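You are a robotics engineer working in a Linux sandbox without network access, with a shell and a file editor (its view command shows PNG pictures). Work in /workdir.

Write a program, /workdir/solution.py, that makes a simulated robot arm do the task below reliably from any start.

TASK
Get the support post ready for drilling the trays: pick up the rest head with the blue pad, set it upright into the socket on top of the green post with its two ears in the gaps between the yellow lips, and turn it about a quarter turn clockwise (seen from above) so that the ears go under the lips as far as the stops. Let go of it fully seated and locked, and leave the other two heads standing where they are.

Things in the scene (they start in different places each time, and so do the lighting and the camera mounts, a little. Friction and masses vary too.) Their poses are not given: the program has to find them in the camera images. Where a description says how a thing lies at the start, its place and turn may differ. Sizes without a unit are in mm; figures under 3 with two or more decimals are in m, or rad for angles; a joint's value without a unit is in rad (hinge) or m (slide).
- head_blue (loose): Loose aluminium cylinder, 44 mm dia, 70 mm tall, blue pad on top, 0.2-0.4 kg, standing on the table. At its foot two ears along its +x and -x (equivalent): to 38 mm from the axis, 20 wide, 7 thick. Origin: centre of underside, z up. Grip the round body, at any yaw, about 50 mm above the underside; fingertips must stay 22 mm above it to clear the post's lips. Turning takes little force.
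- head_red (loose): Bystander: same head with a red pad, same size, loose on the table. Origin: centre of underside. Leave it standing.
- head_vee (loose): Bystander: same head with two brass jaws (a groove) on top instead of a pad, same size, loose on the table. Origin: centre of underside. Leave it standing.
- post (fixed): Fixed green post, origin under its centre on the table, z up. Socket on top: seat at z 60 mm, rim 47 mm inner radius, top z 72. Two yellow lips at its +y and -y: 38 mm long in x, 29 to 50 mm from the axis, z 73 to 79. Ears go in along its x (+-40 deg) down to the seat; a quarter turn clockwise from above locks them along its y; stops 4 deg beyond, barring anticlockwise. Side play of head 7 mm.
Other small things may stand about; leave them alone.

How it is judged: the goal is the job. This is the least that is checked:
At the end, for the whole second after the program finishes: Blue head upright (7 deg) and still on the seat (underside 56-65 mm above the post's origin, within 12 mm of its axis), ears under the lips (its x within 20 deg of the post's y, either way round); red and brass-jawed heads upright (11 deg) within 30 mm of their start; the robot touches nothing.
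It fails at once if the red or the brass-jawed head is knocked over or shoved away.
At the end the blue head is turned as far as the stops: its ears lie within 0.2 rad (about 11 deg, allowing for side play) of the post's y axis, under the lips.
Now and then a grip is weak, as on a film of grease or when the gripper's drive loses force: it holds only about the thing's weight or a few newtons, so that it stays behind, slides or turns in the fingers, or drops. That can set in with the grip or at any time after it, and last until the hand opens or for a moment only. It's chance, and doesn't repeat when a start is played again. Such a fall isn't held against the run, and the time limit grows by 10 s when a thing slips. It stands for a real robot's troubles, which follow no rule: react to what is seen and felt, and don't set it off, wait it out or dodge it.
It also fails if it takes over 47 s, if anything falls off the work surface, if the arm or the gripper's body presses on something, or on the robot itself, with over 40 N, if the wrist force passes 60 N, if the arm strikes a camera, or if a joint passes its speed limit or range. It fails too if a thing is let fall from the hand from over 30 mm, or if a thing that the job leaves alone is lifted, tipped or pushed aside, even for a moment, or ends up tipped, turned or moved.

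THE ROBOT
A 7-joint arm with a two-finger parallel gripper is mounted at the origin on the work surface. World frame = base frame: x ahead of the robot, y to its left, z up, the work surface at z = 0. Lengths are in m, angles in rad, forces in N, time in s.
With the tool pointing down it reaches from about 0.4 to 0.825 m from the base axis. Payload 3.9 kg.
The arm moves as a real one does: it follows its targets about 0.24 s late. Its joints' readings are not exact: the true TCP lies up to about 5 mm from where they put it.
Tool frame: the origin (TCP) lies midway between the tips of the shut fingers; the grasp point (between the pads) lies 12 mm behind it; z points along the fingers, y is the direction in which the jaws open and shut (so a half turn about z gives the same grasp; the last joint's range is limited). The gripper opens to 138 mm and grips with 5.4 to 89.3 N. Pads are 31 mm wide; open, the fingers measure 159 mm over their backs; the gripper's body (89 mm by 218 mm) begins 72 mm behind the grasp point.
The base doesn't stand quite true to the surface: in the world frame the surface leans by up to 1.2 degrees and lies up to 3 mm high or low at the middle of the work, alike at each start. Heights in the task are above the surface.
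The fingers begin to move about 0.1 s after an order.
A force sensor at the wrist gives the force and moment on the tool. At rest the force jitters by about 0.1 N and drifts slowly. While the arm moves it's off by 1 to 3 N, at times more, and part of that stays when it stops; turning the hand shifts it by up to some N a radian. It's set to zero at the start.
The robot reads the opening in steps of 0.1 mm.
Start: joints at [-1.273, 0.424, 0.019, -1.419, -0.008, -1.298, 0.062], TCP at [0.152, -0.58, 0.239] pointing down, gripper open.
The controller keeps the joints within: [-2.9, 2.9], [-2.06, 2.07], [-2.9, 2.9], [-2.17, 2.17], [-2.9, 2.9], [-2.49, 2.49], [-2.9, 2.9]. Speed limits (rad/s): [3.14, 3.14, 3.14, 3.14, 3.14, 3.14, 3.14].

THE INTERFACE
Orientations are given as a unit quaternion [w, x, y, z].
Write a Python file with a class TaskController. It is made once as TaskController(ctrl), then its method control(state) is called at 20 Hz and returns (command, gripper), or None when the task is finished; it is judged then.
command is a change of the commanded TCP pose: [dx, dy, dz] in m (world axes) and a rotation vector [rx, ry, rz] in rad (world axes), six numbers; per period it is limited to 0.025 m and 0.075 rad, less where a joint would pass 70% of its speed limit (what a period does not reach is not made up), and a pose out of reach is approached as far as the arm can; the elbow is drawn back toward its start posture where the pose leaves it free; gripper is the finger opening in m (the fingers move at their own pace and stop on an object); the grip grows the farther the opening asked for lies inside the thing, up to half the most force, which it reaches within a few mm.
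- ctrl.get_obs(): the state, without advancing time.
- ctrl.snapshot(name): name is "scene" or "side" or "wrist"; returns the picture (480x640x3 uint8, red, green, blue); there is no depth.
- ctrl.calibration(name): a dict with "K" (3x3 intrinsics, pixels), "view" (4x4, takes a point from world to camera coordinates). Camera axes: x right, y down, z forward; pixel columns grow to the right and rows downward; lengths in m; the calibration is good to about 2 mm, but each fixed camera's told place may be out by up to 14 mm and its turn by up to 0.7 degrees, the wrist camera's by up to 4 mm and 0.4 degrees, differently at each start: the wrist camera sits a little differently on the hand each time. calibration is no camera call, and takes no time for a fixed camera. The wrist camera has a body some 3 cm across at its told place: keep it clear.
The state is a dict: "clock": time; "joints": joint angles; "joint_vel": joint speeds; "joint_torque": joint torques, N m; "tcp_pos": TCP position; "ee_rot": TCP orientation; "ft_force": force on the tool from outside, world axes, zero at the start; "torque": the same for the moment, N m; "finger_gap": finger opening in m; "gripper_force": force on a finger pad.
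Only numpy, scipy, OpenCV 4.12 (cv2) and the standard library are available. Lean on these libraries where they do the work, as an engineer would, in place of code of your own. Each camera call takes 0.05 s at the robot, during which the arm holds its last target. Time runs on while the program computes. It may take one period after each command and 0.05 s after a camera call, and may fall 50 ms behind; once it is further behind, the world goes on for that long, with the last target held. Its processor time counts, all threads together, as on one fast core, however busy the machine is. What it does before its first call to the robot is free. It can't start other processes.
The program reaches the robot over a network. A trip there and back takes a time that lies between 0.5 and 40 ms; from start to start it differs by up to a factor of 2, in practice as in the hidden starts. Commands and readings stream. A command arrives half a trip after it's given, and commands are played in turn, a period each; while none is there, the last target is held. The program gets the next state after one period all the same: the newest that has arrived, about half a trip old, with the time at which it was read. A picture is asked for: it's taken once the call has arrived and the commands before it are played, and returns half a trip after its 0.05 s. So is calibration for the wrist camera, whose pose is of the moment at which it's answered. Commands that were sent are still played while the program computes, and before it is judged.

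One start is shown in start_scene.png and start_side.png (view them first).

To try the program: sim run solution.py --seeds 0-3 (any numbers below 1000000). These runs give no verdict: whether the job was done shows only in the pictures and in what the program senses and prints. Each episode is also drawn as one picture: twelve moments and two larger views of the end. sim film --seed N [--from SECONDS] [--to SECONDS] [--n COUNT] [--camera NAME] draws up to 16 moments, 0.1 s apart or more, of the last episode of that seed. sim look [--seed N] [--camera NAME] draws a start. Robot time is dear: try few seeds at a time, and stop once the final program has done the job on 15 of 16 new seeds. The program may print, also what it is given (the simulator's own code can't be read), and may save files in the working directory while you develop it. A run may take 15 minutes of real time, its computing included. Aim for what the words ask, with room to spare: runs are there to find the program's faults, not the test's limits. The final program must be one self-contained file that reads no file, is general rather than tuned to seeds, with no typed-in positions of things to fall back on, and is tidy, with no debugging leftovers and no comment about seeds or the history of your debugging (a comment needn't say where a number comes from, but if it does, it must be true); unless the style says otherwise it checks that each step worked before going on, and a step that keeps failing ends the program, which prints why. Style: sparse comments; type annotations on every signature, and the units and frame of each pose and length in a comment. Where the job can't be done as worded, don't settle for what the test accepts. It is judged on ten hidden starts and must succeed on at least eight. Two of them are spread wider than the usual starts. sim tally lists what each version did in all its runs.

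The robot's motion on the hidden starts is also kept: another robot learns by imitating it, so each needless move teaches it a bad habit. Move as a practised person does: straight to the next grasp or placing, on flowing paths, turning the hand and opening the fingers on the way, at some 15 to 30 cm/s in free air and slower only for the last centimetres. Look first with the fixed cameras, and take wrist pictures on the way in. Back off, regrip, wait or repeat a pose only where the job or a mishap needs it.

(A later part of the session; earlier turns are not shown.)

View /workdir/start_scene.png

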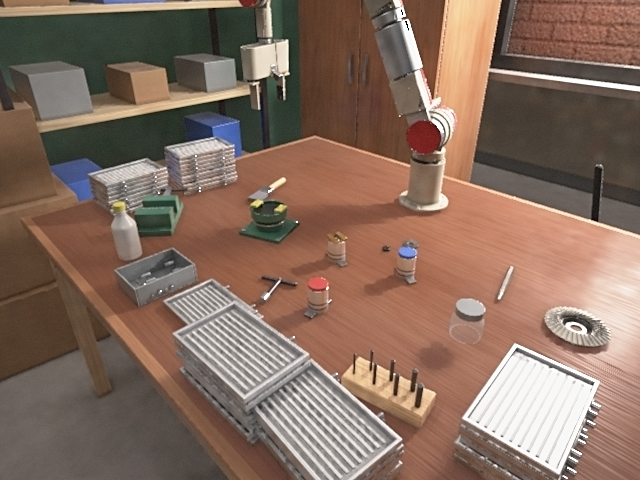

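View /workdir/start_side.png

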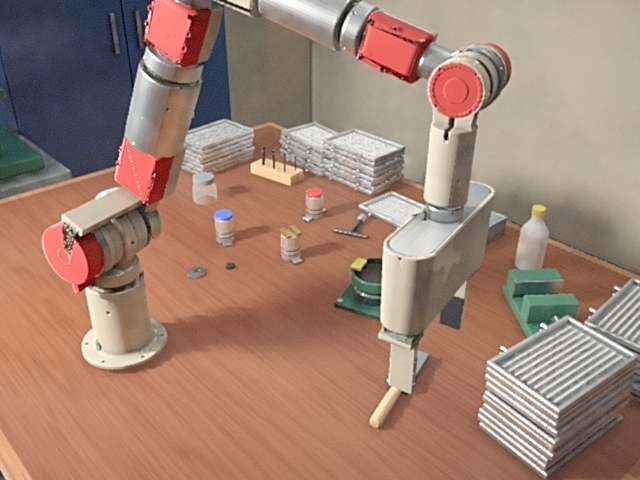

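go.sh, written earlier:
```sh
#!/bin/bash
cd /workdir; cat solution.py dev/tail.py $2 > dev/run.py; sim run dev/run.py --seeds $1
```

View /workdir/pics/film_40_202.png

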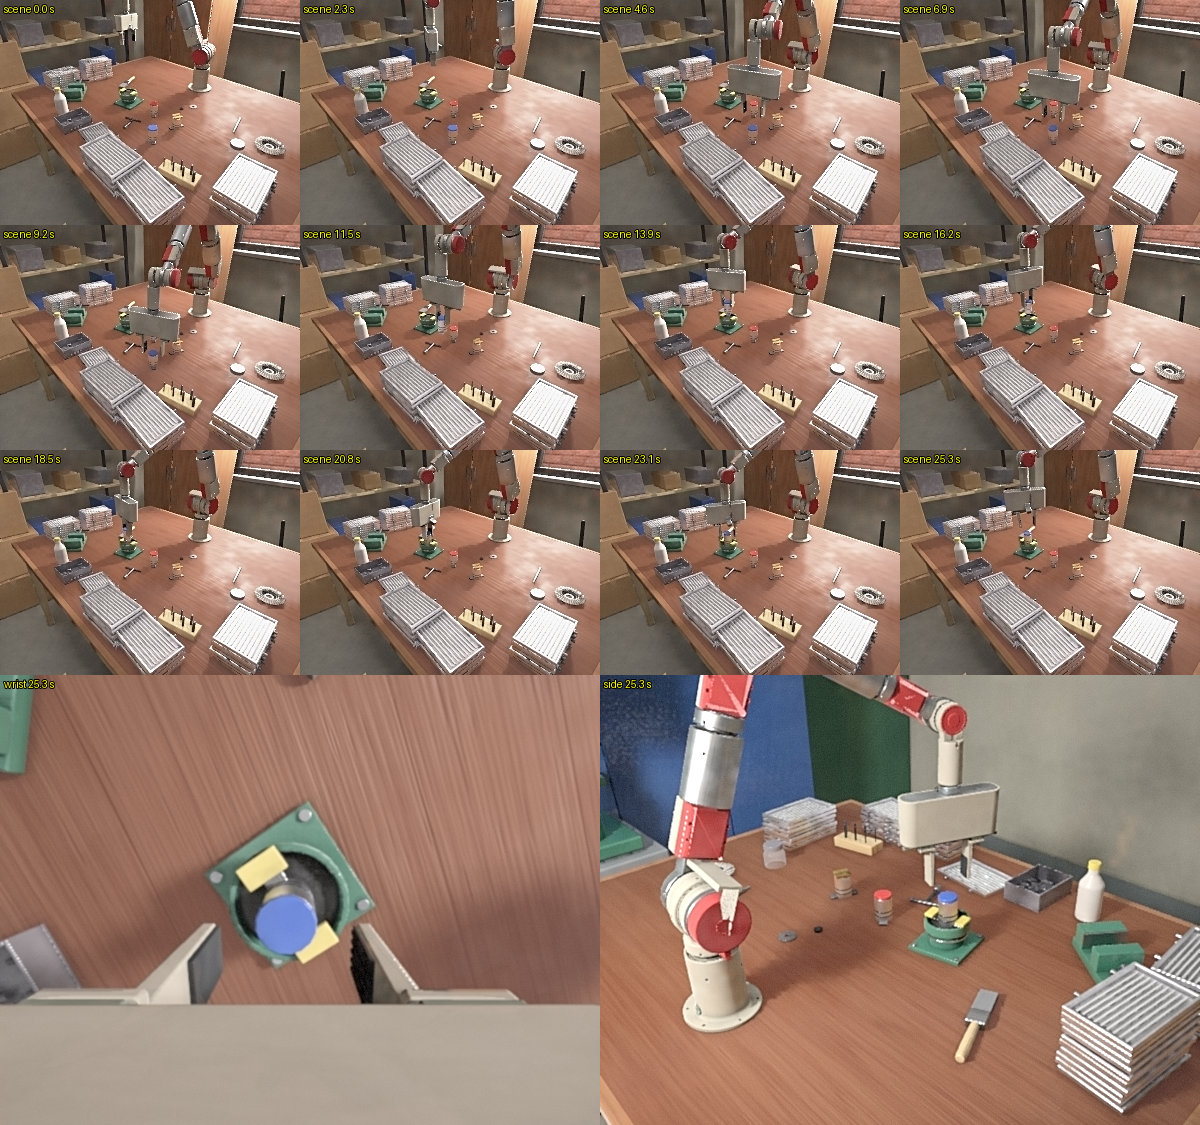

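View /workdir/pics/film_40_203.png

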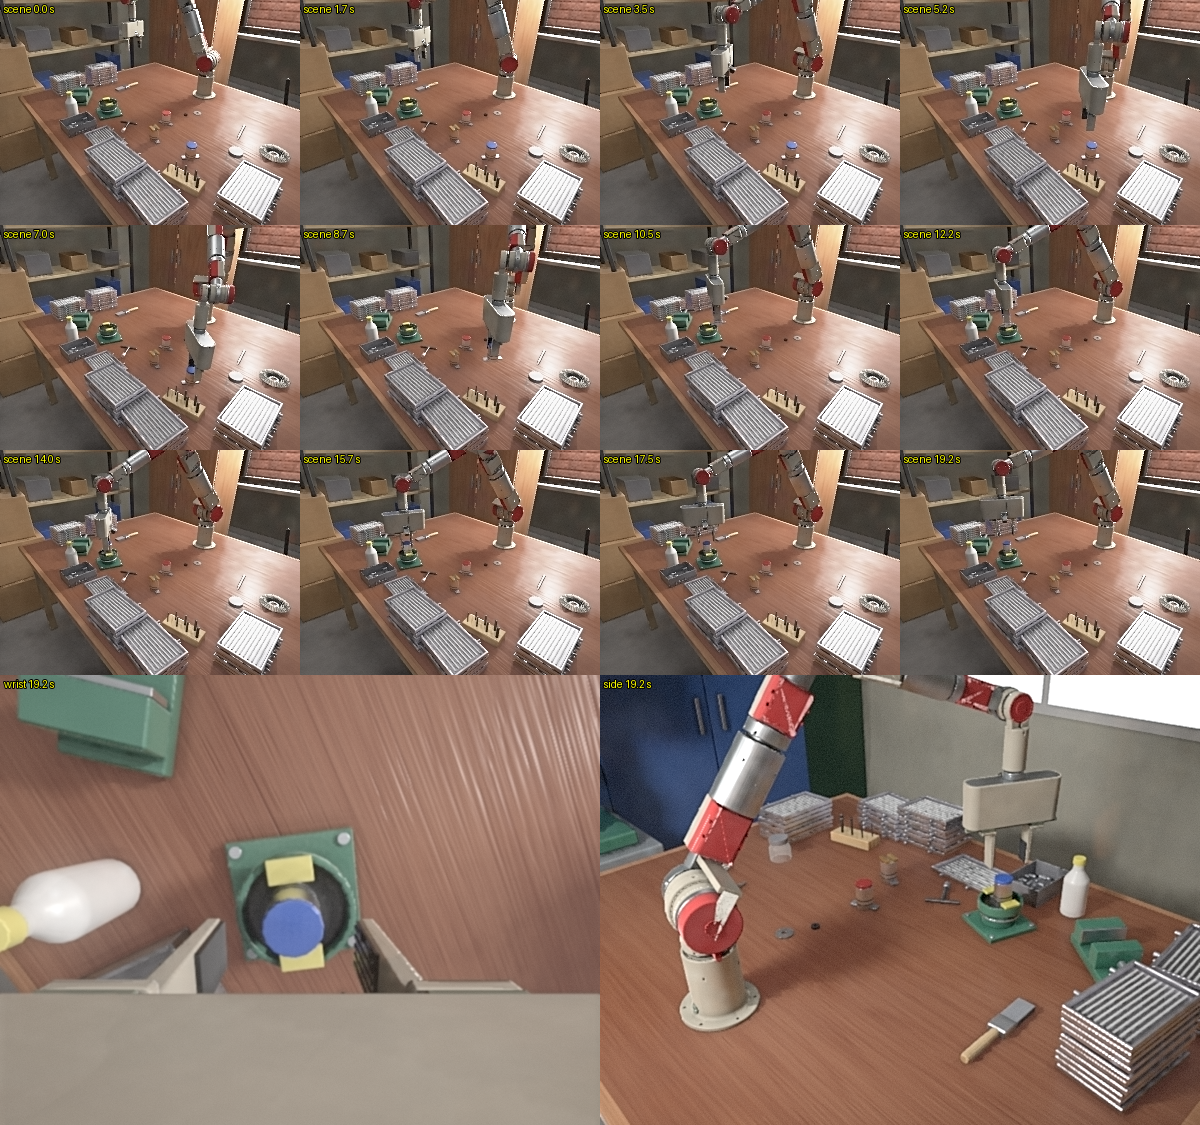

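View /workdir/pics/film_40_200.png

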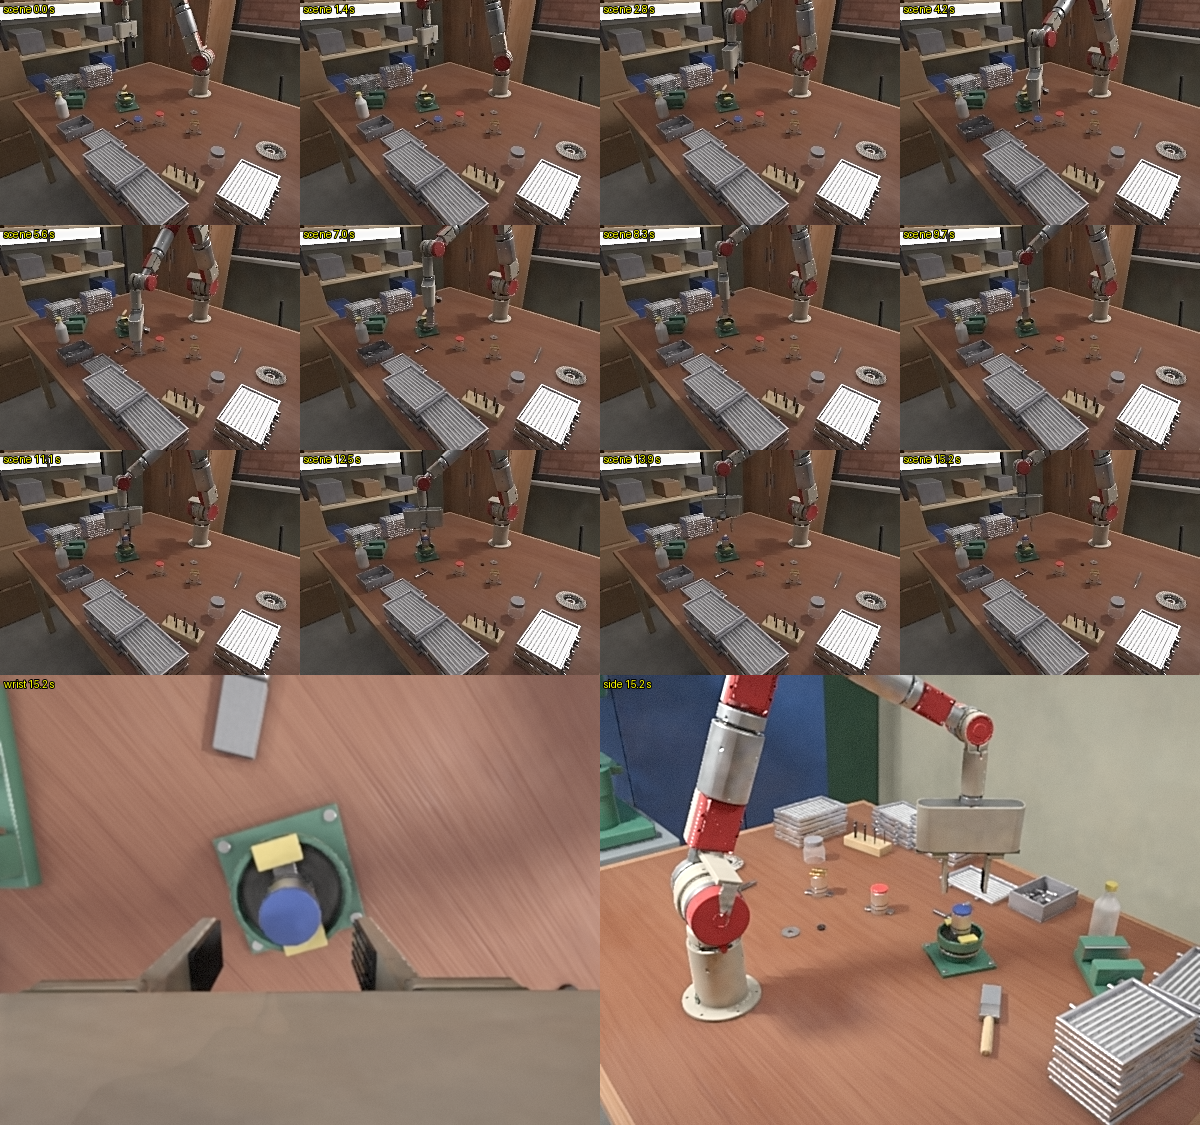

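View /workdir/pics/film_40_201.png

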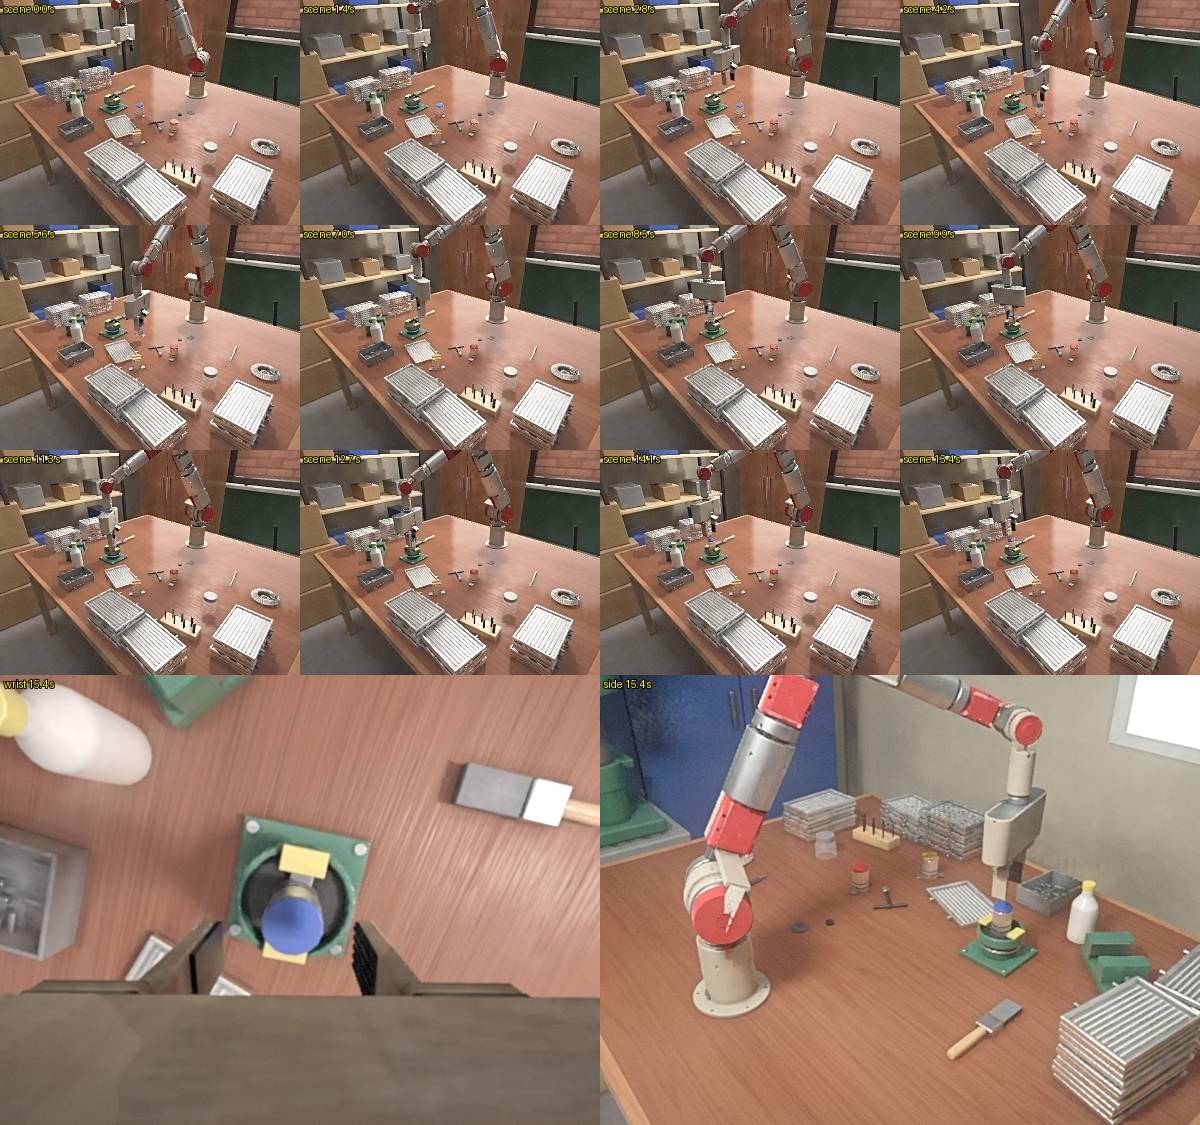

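```bash
cd /workdir && sim film --seed 202 --from 11.5 --to 19 --n 16 --camera wrist; cat dev/go.sh dev/tail.py dev/log.py
```

```text
picture: /workdir/pics/part_1_202.png
#!/bin/bash
cd /workdir; cat solution.py dev/tail.py $2 > dev/run.py; sim run dev/run.py --seeds $1

# ---- development wrapper
import pickle as _pk, os as _os, time as _time, sys as _sys
np.set_printoptions(precision=1,suppress=True,linewidth=200)
_TC=TaskController; _PICS=[]; _ARM=[]; _OUT=[]
def _f(r):
    if isinstance(r,Placement): return f"{r.origin*1e3} {np.degrees(r.yaw):.1f}"
    if isinstance(r,np.ndarray): return str(r*1e3)
    if isinstance(r,float): return f"{np.degrees(r):.1f}"
    if isinstance(r,tuple): return f"match {r[1]:.2f}"
    return str(r)
def _wrap(n):
    g=globals()[n]
    def h(*a,**k):
        r=g(*a,**k); ex=''
        if n=='measure_head' and r is not None: ex=' tool '+_f(transform(np.linalg.inv(a[0].tool),r))
        if n=='ear_contrast': print(f"      contrast {r.max():.0f} at {np.degrees(EAR_YAWS[r.argmax()]):.0f}"); return r
        print(f"  {_ARM[0].state['clock']:.2f} #{len(_PICS)-1} {n} {_f(r)}{ex}"); return r
    globals()[n]=h
for _n in ('spot_head','spot_post','measure_head','measure_ears','measure_post','ear_contrast','measure_fallen','refine_by_post','standing_room'): _wrap(_n)
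_look=Arm.look
def _l(self,name):
    v=_look(self,name); _PICS.append(dict(n=name,t=self.state['clock'],tag=_sys._getframe(1).f_code.co_name.replace('glance',_sys._getframe(2).f_code.co_name),v=dict(v.__dict__))); return v
Arm.look=_l
class TaskController(_TC):
    def __init__(s,c):
        super().__init__(c); s.log=[]; _ARM.append(s.arm); s.id=int(_time.time()*1000)%10**8; print('id',s.id)
    def dump(s): _pk.dump(dict(log=s.log,pics=_PICS),open(f'/workdir/data/r{s.id}.pkl','wb'))
    def hook(s,r): return r
    def lock(s):
        try: return (yield from super().lock())
        finally: print(f"  lock: turn left {np.degrees(s.turn_left(s.arm.pose[3]+s.ear_angle)):.1f} maxMz {max(l[0]['torque'][2] for l in s.log):.2f} q7 {s.arm.state['joints'][6]:.2f}")
    def control(s,st):
        s.arm.read(st); pose=s.arm.pose
        try: r=super().control(st)
        except Exception: s.dump(); raise
        g=s.steps; names=[]
        while g is not None and g.gi_frame is not None: names.append(g.gi_code.co_name); g=g.gi_yieldfrom
        s.log.append((st,s.arm.sent.copy(),pose,s.arm.opening,'/'.join(names[1:])))
        if r is None or len(s.log)%400==0: s.dump()
        return r and s.hook(r)
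import pickle,sys,numpy as np
np.set_printoptions(precision=1,suppress=True,linewidth=200)
d=pickle.load(open(f'data/r{sys.argv[1]}.pkl','rb')); a,b,k=float(sys.argv[2]),float(sys.argv[3]),int(sys.argv[4])
S=np.array([1e3,1e3,1e3,57.3,57.3]); prev=None
for st,sent,pose,g,n in d['log'][::k]:
    v=0 if prev is None else np.linalg.norm(st['tcp_pos']-prev['tcp_pos'])/max(st['clock']-prev['clock'],1e-3); prev=st
    if a<=st['clock']<=b: print(f"{st['clock']:.2f}",(pose*S)[:4],f'v{v*100:.0f}','e',((pose-sent)*S)[:4],'F',st['ft_force'],f"Mz {st['torque'][2]:.2f} g {st['finger_gap']*1e3:.1f} {st['gripper_force']:.0f} q7 {st['joints'][6]:.2f}",n)
```

View /workdir/pics/part_1_202.png

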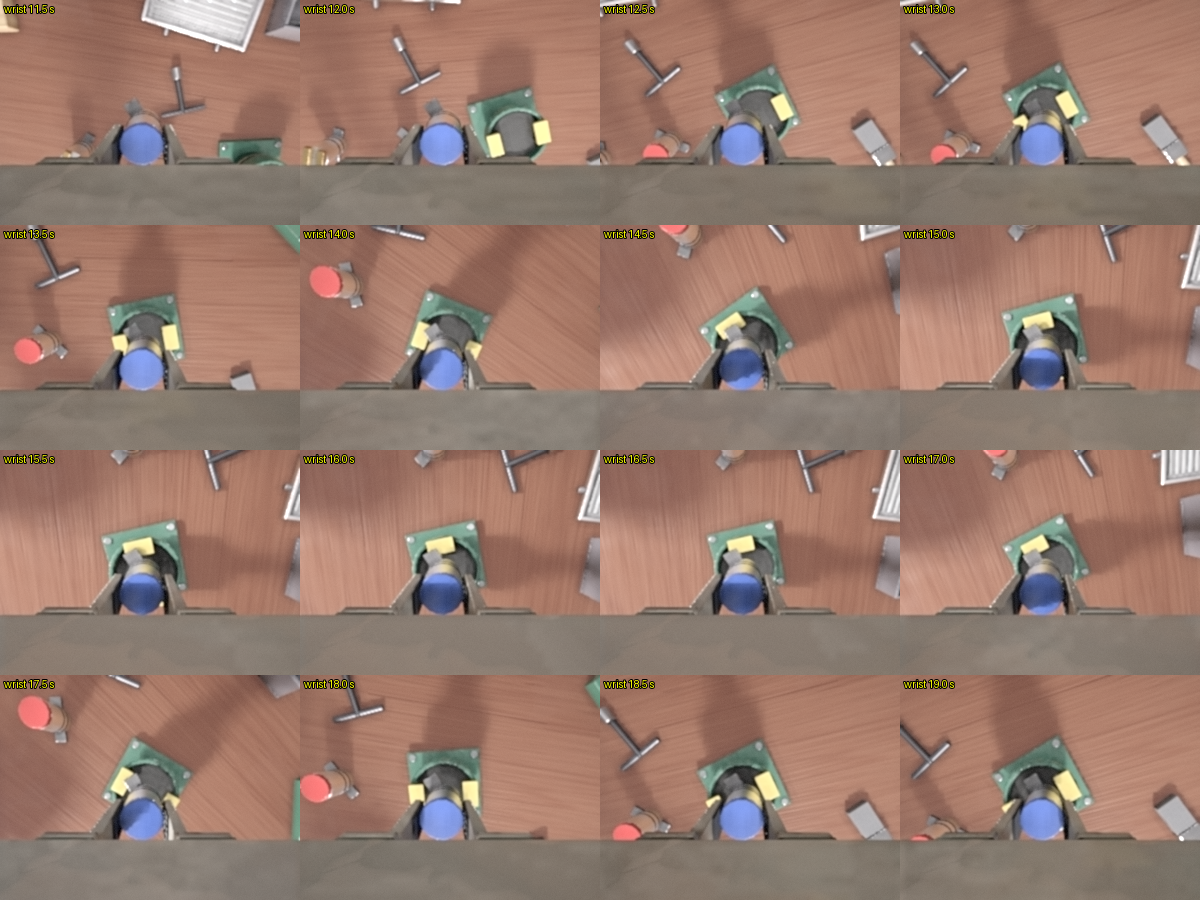

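```bash
cd /workdir && dev/go.sh 202; cat dev/h.py dev/pics.py; ls data | wc -l; ls data | tail -50
```

```text
seed 202: ran (27.21 s)
  peaks (forces smoothed over 0.04 s; joint_speed as a share of its limit): {'wrist_N': 13.46, 'joint_speed': 0.36}
  printed:
    id 24504886
      0.16 #1 spot_post [ 485.1 -169.3    0. ] 11.0
          contrast 55 at 52
          contrast 64 at 54
      0.16 #1 spot_head [634.5 208.2   0. ] 52.0
      2.13 #2 spot_post [ 484.  -160.1    0. ] 13.1
      2.13 #2 measure_post [ 484.  -159.5   -0.9] 12.9
      2.13 #2 spot_post [ 485.1 -169.3    0. ] 11.0
      2.13 #2 refine_by_post [625.3 199.3   0. ]
      4.37 #3 measure_head [619.  193.1  -1.1] tool [  7.2 -10.8 156.5]
          contrast 90 at 52
      4.37 #3 measure_ears 52.0
      8.64 #4 measure_head [ 490.3 -141.2  110.9] tool [ 0.3 -0.6 44.7]
          contrast 33 at -90
      8.64 #4 measure_ears -90.0
      8.64 #4 measure_post [ 483.4 -159.9   -0.7] 12.9
      11.28 #5 measure_head [ 484.1 -158.4   78.5] tool [ 2.6 -1.  41.7]
          contrast 126 at -64
      11.28 #5 measure_ears -64.0
    The head did not go down to the seat; aiming again.
      12.20 #6 measure_head [ 483.4 -157.6  109.5] tool [ 3.1 -0.7 39.9]
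          contrast 102 at -62
      12.20 #6 measure_ears -62.0
      12.20 #6 measure_post [ 486.1 -164.7   -0.7] 12.6
      15.73 #7 measure_head [ 487.1 -166.    59. ] tool [ 1.8 -0.6 40.2]
          contrast 57 at 10
      15.73 #7 measure_ears 10.0
      17.31 #8 measure_head [ 481.6 -165.9   58.9] tool [ 2.  -0.6 39.7]
          contrast 21 at -48
      17.31 #8 measure_ears -48.0
      17.31 #8 measure_post [ 486.5 -158.6   -0.5] 12.9
      lock: turn left -9.7 maxMz 0.08 q7 1.76
    At 20.1 s: the stops were not felt, so the head has turned in the fingers
      21.29 #9 measure_head [ 488.4 -161.2   60.3] tool [ 2.6 -0.3 87.2]
          contrast 22 at -90
      21.29 #9 measure_ears -90.0
      21.92 #10 measure_head [ 488.4 -161.1   60.6] tool [ 1.5  0.4 95.2]
          contrast 25 at -84
      21.92 #10 measure_ears -84.0
      lock: turn left -4.2 maxMz 0.88 q7 1.83
      25.90 #11 measure_head [ 488.7 -161.2   60.9] tool [-0.5  0.3 98. ]
    Locked: stops met 98 deg from the gaps, 3 mm off axis.
seed 202 drawn, picture: /workdir/pics/film_41_202.png
1 run
import sys; sys.path.insert(0,'/workdir')
import solution as S
from solution import *
import pickle,glob
def mk(p): return View(**{**p['v'],'horizon':find_horizon(p['v']['image']) if p['n']=='wrist' else 480})
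np.set_printoptions(precision=1,suppress=True,linewidth=200)
fo=S.fit_outline
def f(*a):
    r=fo(*a); f.m=r[1]; f.seen=a[0].visible(r[0].place(a[2]),a[6]).mean(); return r
S.fit_outline=f
for fn in sorted(glob.glob('data/r*.pkl')):
    if len(sys.argv)>1 and not any(a in fn for a in sys.argv[1:]): continue
    out=[]; H=[]
    for i,p in enumerate(pickle.load(open(fn,'rb'))['pics'][:13]):
        if p['n']!='wrist': continue
        v=mk(p); H.append(v.horizon); f.m=None; o=measure_head(v)
        if f.m is not None: out.append(f"{i}{p['tag'][:3]}:{f.m:.2f}/{f.seen:.2f}"+('X' if o is None else f"({transform(np.linalg.inv(v.tool),o)[2]*1e3:.1f})" if p['tag'] in('aim','seat') else ''))
    print(fn[6:14],min(H),max(H),*out)
V=[mk(p) for p in pickle.load(open('data/r23665712.pkl','rb'))['pics']]
for i in (5,6,7,8):
    h=measure_fallen(V[i],Placement(np.array([.5747,-.2511,0]),-.26)); print(h and (h.origin*1e3,np.degrees(h.yaw)))
import pickle,sys,cv2,numpy as np
t=[]
for a in sys.argv[1:]:
  d=pickle.load(open(f'data/r{a}.pkl','rb'))
  for i,p in enumerate(d['pics']):
    if p['n']!='wrist': continue
    im=p['v']['image'][:360,80:560,::-1].copy(); cv2.putText(im,f"{i} {p['tag']} {p['t']:.1f}",(5,25),0,.8,(255,255,255),2); t.append(cv2.resize(im,None,fx=.6,fy=.6,interpolation=cv2.INTER_AREA))
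while len(t)%6: t.append(t[0]*0)
cv2.imwrite('pics/m.png',np.vstack([np.hstack(t[i:i+6]) for i in range(0,len(t),6)]))
33
ex_1802.pkl
ex_3572.pkl
r22951873.pkl
r23031425.pkl
r23031431.pkl
r23031472.pkl
r23463804.pkl
r23463827.pkl
r23463871.pkl
r23511958.pkl
r23512060.pkl
r23512160.pkl
r23633297.pkl
r23665712.pkl
r23705902.pkl
r23736674.pkl
r23915362.pkl
r23915523.pkl
r23915568.pkl
r23915593.pkl
r23937986.pkl
r23938992.pkl
r24047336.pkl
r24047392.pkl
r24047985.pkl
r24048033.pkl
r24165276.pkl
r24190587.pkl
r24190620.pkl
r24297706.pkl
r24298513.pkl
r24355147.pkl
r24504886.pkl
```

```bash
cd /workdir && python dev/pics.py 24504886; python dev/log.py 24504886 14.5 26 4
```

View /workdir/pics/m.png

```text
14.55 [ 486.3 -165.2  143.6  -16.7] v2 e [ 1.5  0.1 14.8  1.5] F [-0.8 -0.8 -3.5] Mz -0.01 g 43.4 39 q7 -0.09 seat/set_down
14.75 [ 488.5 -167.9  136.6  -18.3] v4 e [ 3.7 -2.6 14.8 -0.1] F [-0.8 -2.  -2.9] Mz -0.04 g 43.4 39 q7 -0.06 seat/set_down
14.95 [ 484.3 -165.3  126.3  -18.6] v6 e [-0.5  0.1 10.4 -0.4] F [-0.9 -0.7 -3.2] Mz -0.02 g 43.4 39 q7 -0.05 seat/set_down
15.15 [ 484.6 -165.7  118.9  -18.5] v4 e [-0.2 -0.4  5.6 -0.4] F [-0.7 -0.5 -3.4] Mz -0.01 g 43.4 39 q7 -0.05 seat/set_down
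15.35 [ 484.6 -165.9  114.7  -18.5] v2 e [-0.2 -0.5  4.  -0.3] F [-0.8 -0.8 -2.9] Mz -0.01 g 43.4 39 q7 -0.04 seat/set_down
15.55 [ 484.5 -165.9  111.8  -18.5] v1 e [-0.3 -0.5  3.7 -0.3] F [-1.  -0.5 -1.7] Mz -0.01 g 43.4 39 q7 -0.04 seat/set_down
15.83 [ 485.3 -166.2  110.5  -18.5] v1 e [ 0.6 -0.8 -2.7  0.8] F [-1.4  0.4  3. ] Mz -0.01 g 43.4 39 q7 -0.03 lock/lock
16.03 [ 485.4 -166.2  110.4  -18.6] v0 e [ 0.6 -0.8 -2.8  5.6] F [-1.2 -0.1  3.2] Mz 0.05 g 43.4 39 q7 -0.03 lock/lock
16.23 [ 486.  -166.   110.3  -21.9] v0 e [ 1.2 -0.7 -2.9 11.1] F [-0.5 -0.5  1.8] Mz -0.01 g 43.4 39 q7 0.03 lock/lock
16.43 [ 484.1 -165.1  110.7  -28.7] v1 e [-0.5  0.3 -2.5 17. ] F [-0.1 -0.3 -2.7] Mz -0.00 g 43.4 39 q7 0.14 lock/lock
16.63 [ 481.2 -164.3  110.7  -39.2] v2 e [-3.4  1.1 -2.5 20.2] F [-0.2 -0.4 -3.4] Mz 0.00 g 43.4 39 q7 0.31 lock/lock
16.83 [ 480.6 -164.4  110.6  -52.1] v0 e [-4.   1.1 -2.7 21.1] F [ 0.1 -0.2 -2.2] Mz -0.01 g 43.4 39 q7 0.51 lock/lock
17.03 [ 480.6 -164.3  110.5  -65.6] v0 e [-3.9  1.1 -2.7 20.4] F [-0.8  0.1 -1.4] Mz 0.01 g 43.4 39 q7 0.72 lock/lock
17.23 [ 480.8 -164.1  110.6  -78.8] v0 e [-3.9  1.1 -2.7 18.9] F [-0.1 -0.4 -1.3] Mz 0.00 g 43.4 39 q7 0.93 lock/lock
17.51 [ 480.9 -164.   110.6  -92.7] v0 e [-5.1 -0.7 -2.6  9.6] F [ 0.4 -0.  -0.7] Mz 0.02 g 43.4 39 q7 1.16 lock/lock
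17.71 [ 482.9 -162.6  110.7  -99. ] v1 e [-4.5 -1.4 -2.6  5.6] F [ 2.8  0.3 -2.4] Mz 0.06 g 43.4 39 q7 1.27 lock/lock
17.91 [ 483.7 -161.4  110.8 -103. ] v1 e [-5.1 -2.2 -2.4  3.4] F [ 1.6 -0.1 -1.5] Mz 0.07 g 43.4 39 q7 1.34 lock/lock
18.11 [ 485.  -160.3  111.  -105.6] v1 e [-4.4 -2.  -2.2  2.7] F [ 0.6  0.1 -2.8] Mz 0.00 g 43.4 39 q7 1.39 lock/lock
18.31 [ 487.4 -159.4  111.  -107.5] v1 e [-2.  -1.1 -2.2  2.5] F [-0.4  0.3 -1.1] Mz -0.01 g 43.4 39 q7 1.44 lock/lock
18.51 [ 488.2 -158.8  110.9 -109.4] v0 e [-1.2 -0.6 -2.3  2.5] F [ 0.3 -0.1 -2.5] Mz 0.01 g 43.4 39 q7 1.48 lock/lock
18.71 [ 490.1 -158.9  112.3 -111.2] v1 e [ 0.7 -0.6 -0.9  2.5] F [ 0.1  0.5 -3.3] Mz 0.00 g 43.4 39 q7 1.52 lock/lock
18.91 [ 490.1 -158.7  113.7 -113. ] v1 e [ 0.7 -0.4  0.5  2.5] F [ 0.4  0.1 -3.3] Mz 0.01 g 43.4 39 q7 1.56 lock/lock
19.11 [ 490.3 -158.8  113.7 -114.8] v0 e [ 0.8 -0.5  0.5  2.6] F [ 0.6 -0.3 -2.9] Mz 0.03 g 43.4 39 q7 1.60 lock/lock
19.31 [ 490.2 -159.   113.1 -116.7] v0 e [ 0.8 -0.7 -0.1  2.5] F [ 0.8  0.1 -3.1] Mz 0.04 g 43.4 39 q7 1.63 lock/lock
19.51 [ 490.1 -159.2  113.  -118.6] v0 e [ 0.7 -1.  -0.2  2.5] F [ 0.3 -0.2 -2.7] Mz 0.03 g 43.4 39 q7 1.67 lock/lock
19.71 [ 490.2 -159.2  112.9 -120.4] v0 e [ 0.8 -0.9 -0.3  2.5] F [ 0.2 -0.5 -1.7] Mz 0.06 g 43.4 39 q7 1.71 lock/lock
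19.91 [ 490.4 -159.2  113.  -122.2] v0 e [ 1.  -0.9 -0.2 -1.1] F [ 0.4 -0.1 -1. ] Mz 0.08 g 43.4 39 q7 1.74 lock/lock/pause/until
20.11 [ 490.4 -159.1  113.1 -122.8] v0 e [ 0.9 -0.8 -0.2 -1.8] F [ 1.4 -0.5 -0.8] Mz 0.02 g 43.4 39 q7 1.76 recover/let_go/until
20.31 [ 488.7 -158.7  112.8 -121.9] v1 e [-0.7 -0.4 -2.3 -0.8] F [ 0.6 -0.1 -0.8] Mz 0.00 g 65.8 0 q7 1.75 recover/until
20.51 [ 489.1 -158.8  113.8 -121.4] v1 e [ -0.3  -0.5 -15.   -0.3] F [ 0.9  0.1 -0.1] Mz -0.00 g 73.9 0 q7 1.75 recover/until
20.71 [ 485.3 -157.8  120.  -121.4] v4 e [ -4.1   0.4 -24.4  -0.3] F [ 1.  -0.1 -1.1] Mz 0.00 g 74.0 0 q7 1.76 recover/until
20.91 [ 486.4 -157.9  134.8 -121.4] v7 e [ -3.    0.3 -25.2  -0.3] F [ 0.1  0.4 -0. ] Mz 0.00 g 74.0 0 q7 1.77 recover/until
21.11 [ 489.2 -158.7  150.9 -121.4] v8 e [ -0.2  -0.5 -17.1  -0.3] F [ 1.   0.3 -0.6] Mz -0.01 g 74.0 0 q7 1.78 recover/until
21.39 [ 489.3 -158.8  164.8 -121.4] v5 e [ 0.  -0.2 -3.2 -0.3] F [ 1.   0.  -0.3] Mz 0.00 g 74.0 0 q7 1.79 pick/approach/until
21.59 [ 489.1 -158.9  166.8 -121.4] v1 e [ 0.1  0.5 -1.2 -0.3] F [ 0.5 -0.1 -0.4] Mz 0.00 g 74.0 0 q7 1.80 pick/approach/until
21.79 [ 489.3 -159.6  167.5 -121.4] v1 e [ 0.6  0.8 -0.4 -0.3] F [ 0.4 -0.2 -0.4] Mz -0.00 g 74.0 0 q7 1.80 pick/glance
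22.07 [ 489.7 -160.9  168.2 -121.4] v1 e [ 1.3  0.3  3.4 -0.3] F [ 0.5 -0.1 -0.5] Mz -0.02 g 74.0 0 q7 1.80 pick/descend/until
22.27 [ 490.4 -161.8  167.9 -121.4] v1 e [ 2.  -0.6  9.7 -0.3] F [ 0.5 -0.3 -0. ] Mz -0.00 g 74.0 0 q7 1.80 pick/descend/until
22.47 [ 489.6 -161.8  164.1 -121.4] v2 e [ 1.2 -0.7 15.9 -0.3] F [ 1.  -0.2 -0.5] Mz 0.01 g 74.0 0 q7 1.80 pick/descend/until
22.67 [ 488.9 -161.8  155.1 -121.4] v4 e [ 0.5 -0.6 19.2 -0.3] F [ 1.3  0.2 -0.3] Mz -0.01 g 74.0 0 q7 1.80 pick/descend/until
22.87 [ 488.5 -161.7  142.4 -121.4] v6 e [ 0.1 -0.5 17.8 -0.3] F [ 0.4 -0.9 -0.3] Mz -0.01 g 74.0 0 q7 1.80 pick/descend/until
23.07 [ 488.4 -161.7  130.3 -121.4] v6 e [-0.1 -0.5 13.8 -0.3] F [ 1.2  0.1 -0.5] Mz 0.01 g 74.0 0 q7 1.80 pick/descend/until
23.27 [ 488.3 -161.7  120.7 -121.4] v5 e [-0.1 -0.5  8.8 -0.3] F [ 1.1  0.3 -0.2] Mz 0.01 g 74.0 0 q7 1.80 pick/descend/until
23.47 [ 488.3 -161.7  114.3 -121.4] v3 e [-0.1 -0.5  3.7 -0.3] F [ 0.6 -0.  -0.1] Mz 0.01 g 74.0 0 q7 1.81 pick/descend/until
23.67 [ 488.3 -161.7  111.2 -121.4] v2 e [-0.2 -0.5  0.6 -0.3] F [ 0.8  0.1 -0.1] Mz -0.00 g 72.0 0 q7 1.81 pick/close/until
23.87 [ 488.3 -161.7  110.6 -121.4] v0 e [-0.2 -0.5  0.   0.6] F [0.4 0.3 1.8] Mz -0.01 g 43.3 45 q7 1.81 lock/lock
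24.07 [ 488.4 -161.7  110.6 -121.8] v0 e [ 0.  -0.5 -0.   2. ] F [0.7 0.5 3.9] Mz 0.04 g 43.3 45 q7 1.82 lock/lock
24.27 [ 488.7 -161.8  110.5 -122.6] v0 e [ 0.2 -0.6 -0.  -1.3] F [ 0.8 -0.2  4.1] Mz 0.73 g 43.3 45 q7 1.83 lock/lock/pause/until
24.47 [ 488.6 -161.7  110.5 -122.5] v0 e [ 0.2 -0.5 -0.1 -1.2] F [ 0.8 -0.2  7.3] Mz 0.51 g 43.3 45 q7 1.84 lock/lock/until
24.67 [ 488.6 -161.7  110.5 -122.3] v0 e [ 0.2 -0.6 -0.1 -1. ] F [ 0.3  0.4 12.5] Mz 0.21 g 43.3 45 q7 1.83 withdraw/let_go/until
24.87 [ 486.9 -161.9  108.7 -122.7] v1 e [-1.5 -0.7 -3.8 -1.5] F [ 0.1 -1.6  0.8] Mz 0.01 g 65.7 0 q7 1.84 withdraw/until
25.07 [ 487.2 -161.6  107.7 -122.1] v1 e [ -1.2  -0.4 -19.9  -0.8] F [ 0.8 -0.1 -2.1] Mz -0.01 g 73.9 0 q7 1.83 withdraw/until
25.27 [ 482.2 -160.   115.8 -121.8] v5 e [ -6.2   1.1 -31.8  -0.5] F [-0.7  0.1 -1. ] Mz 0.01 g 74.0 0 q7 1.83 withdraw/until
25.47 [ 488.5 -161.7  136.  -121.6] v11 e [  0.1  -0.5 -31.6  -0.3] F [ 0.6 -0.2  0.1] Mz 0.00 g 74.0 0 q7 1.83 withdraw/until
25.67 [ 488.4 -161.7  156.2 -121.6] v10 e [  0.   -0.5 -23.7  -0.3] F [ 1.2 -0.3 -0.8] Mz 0.02 g 74.0 0 q7 1.83 withdraw/until
```

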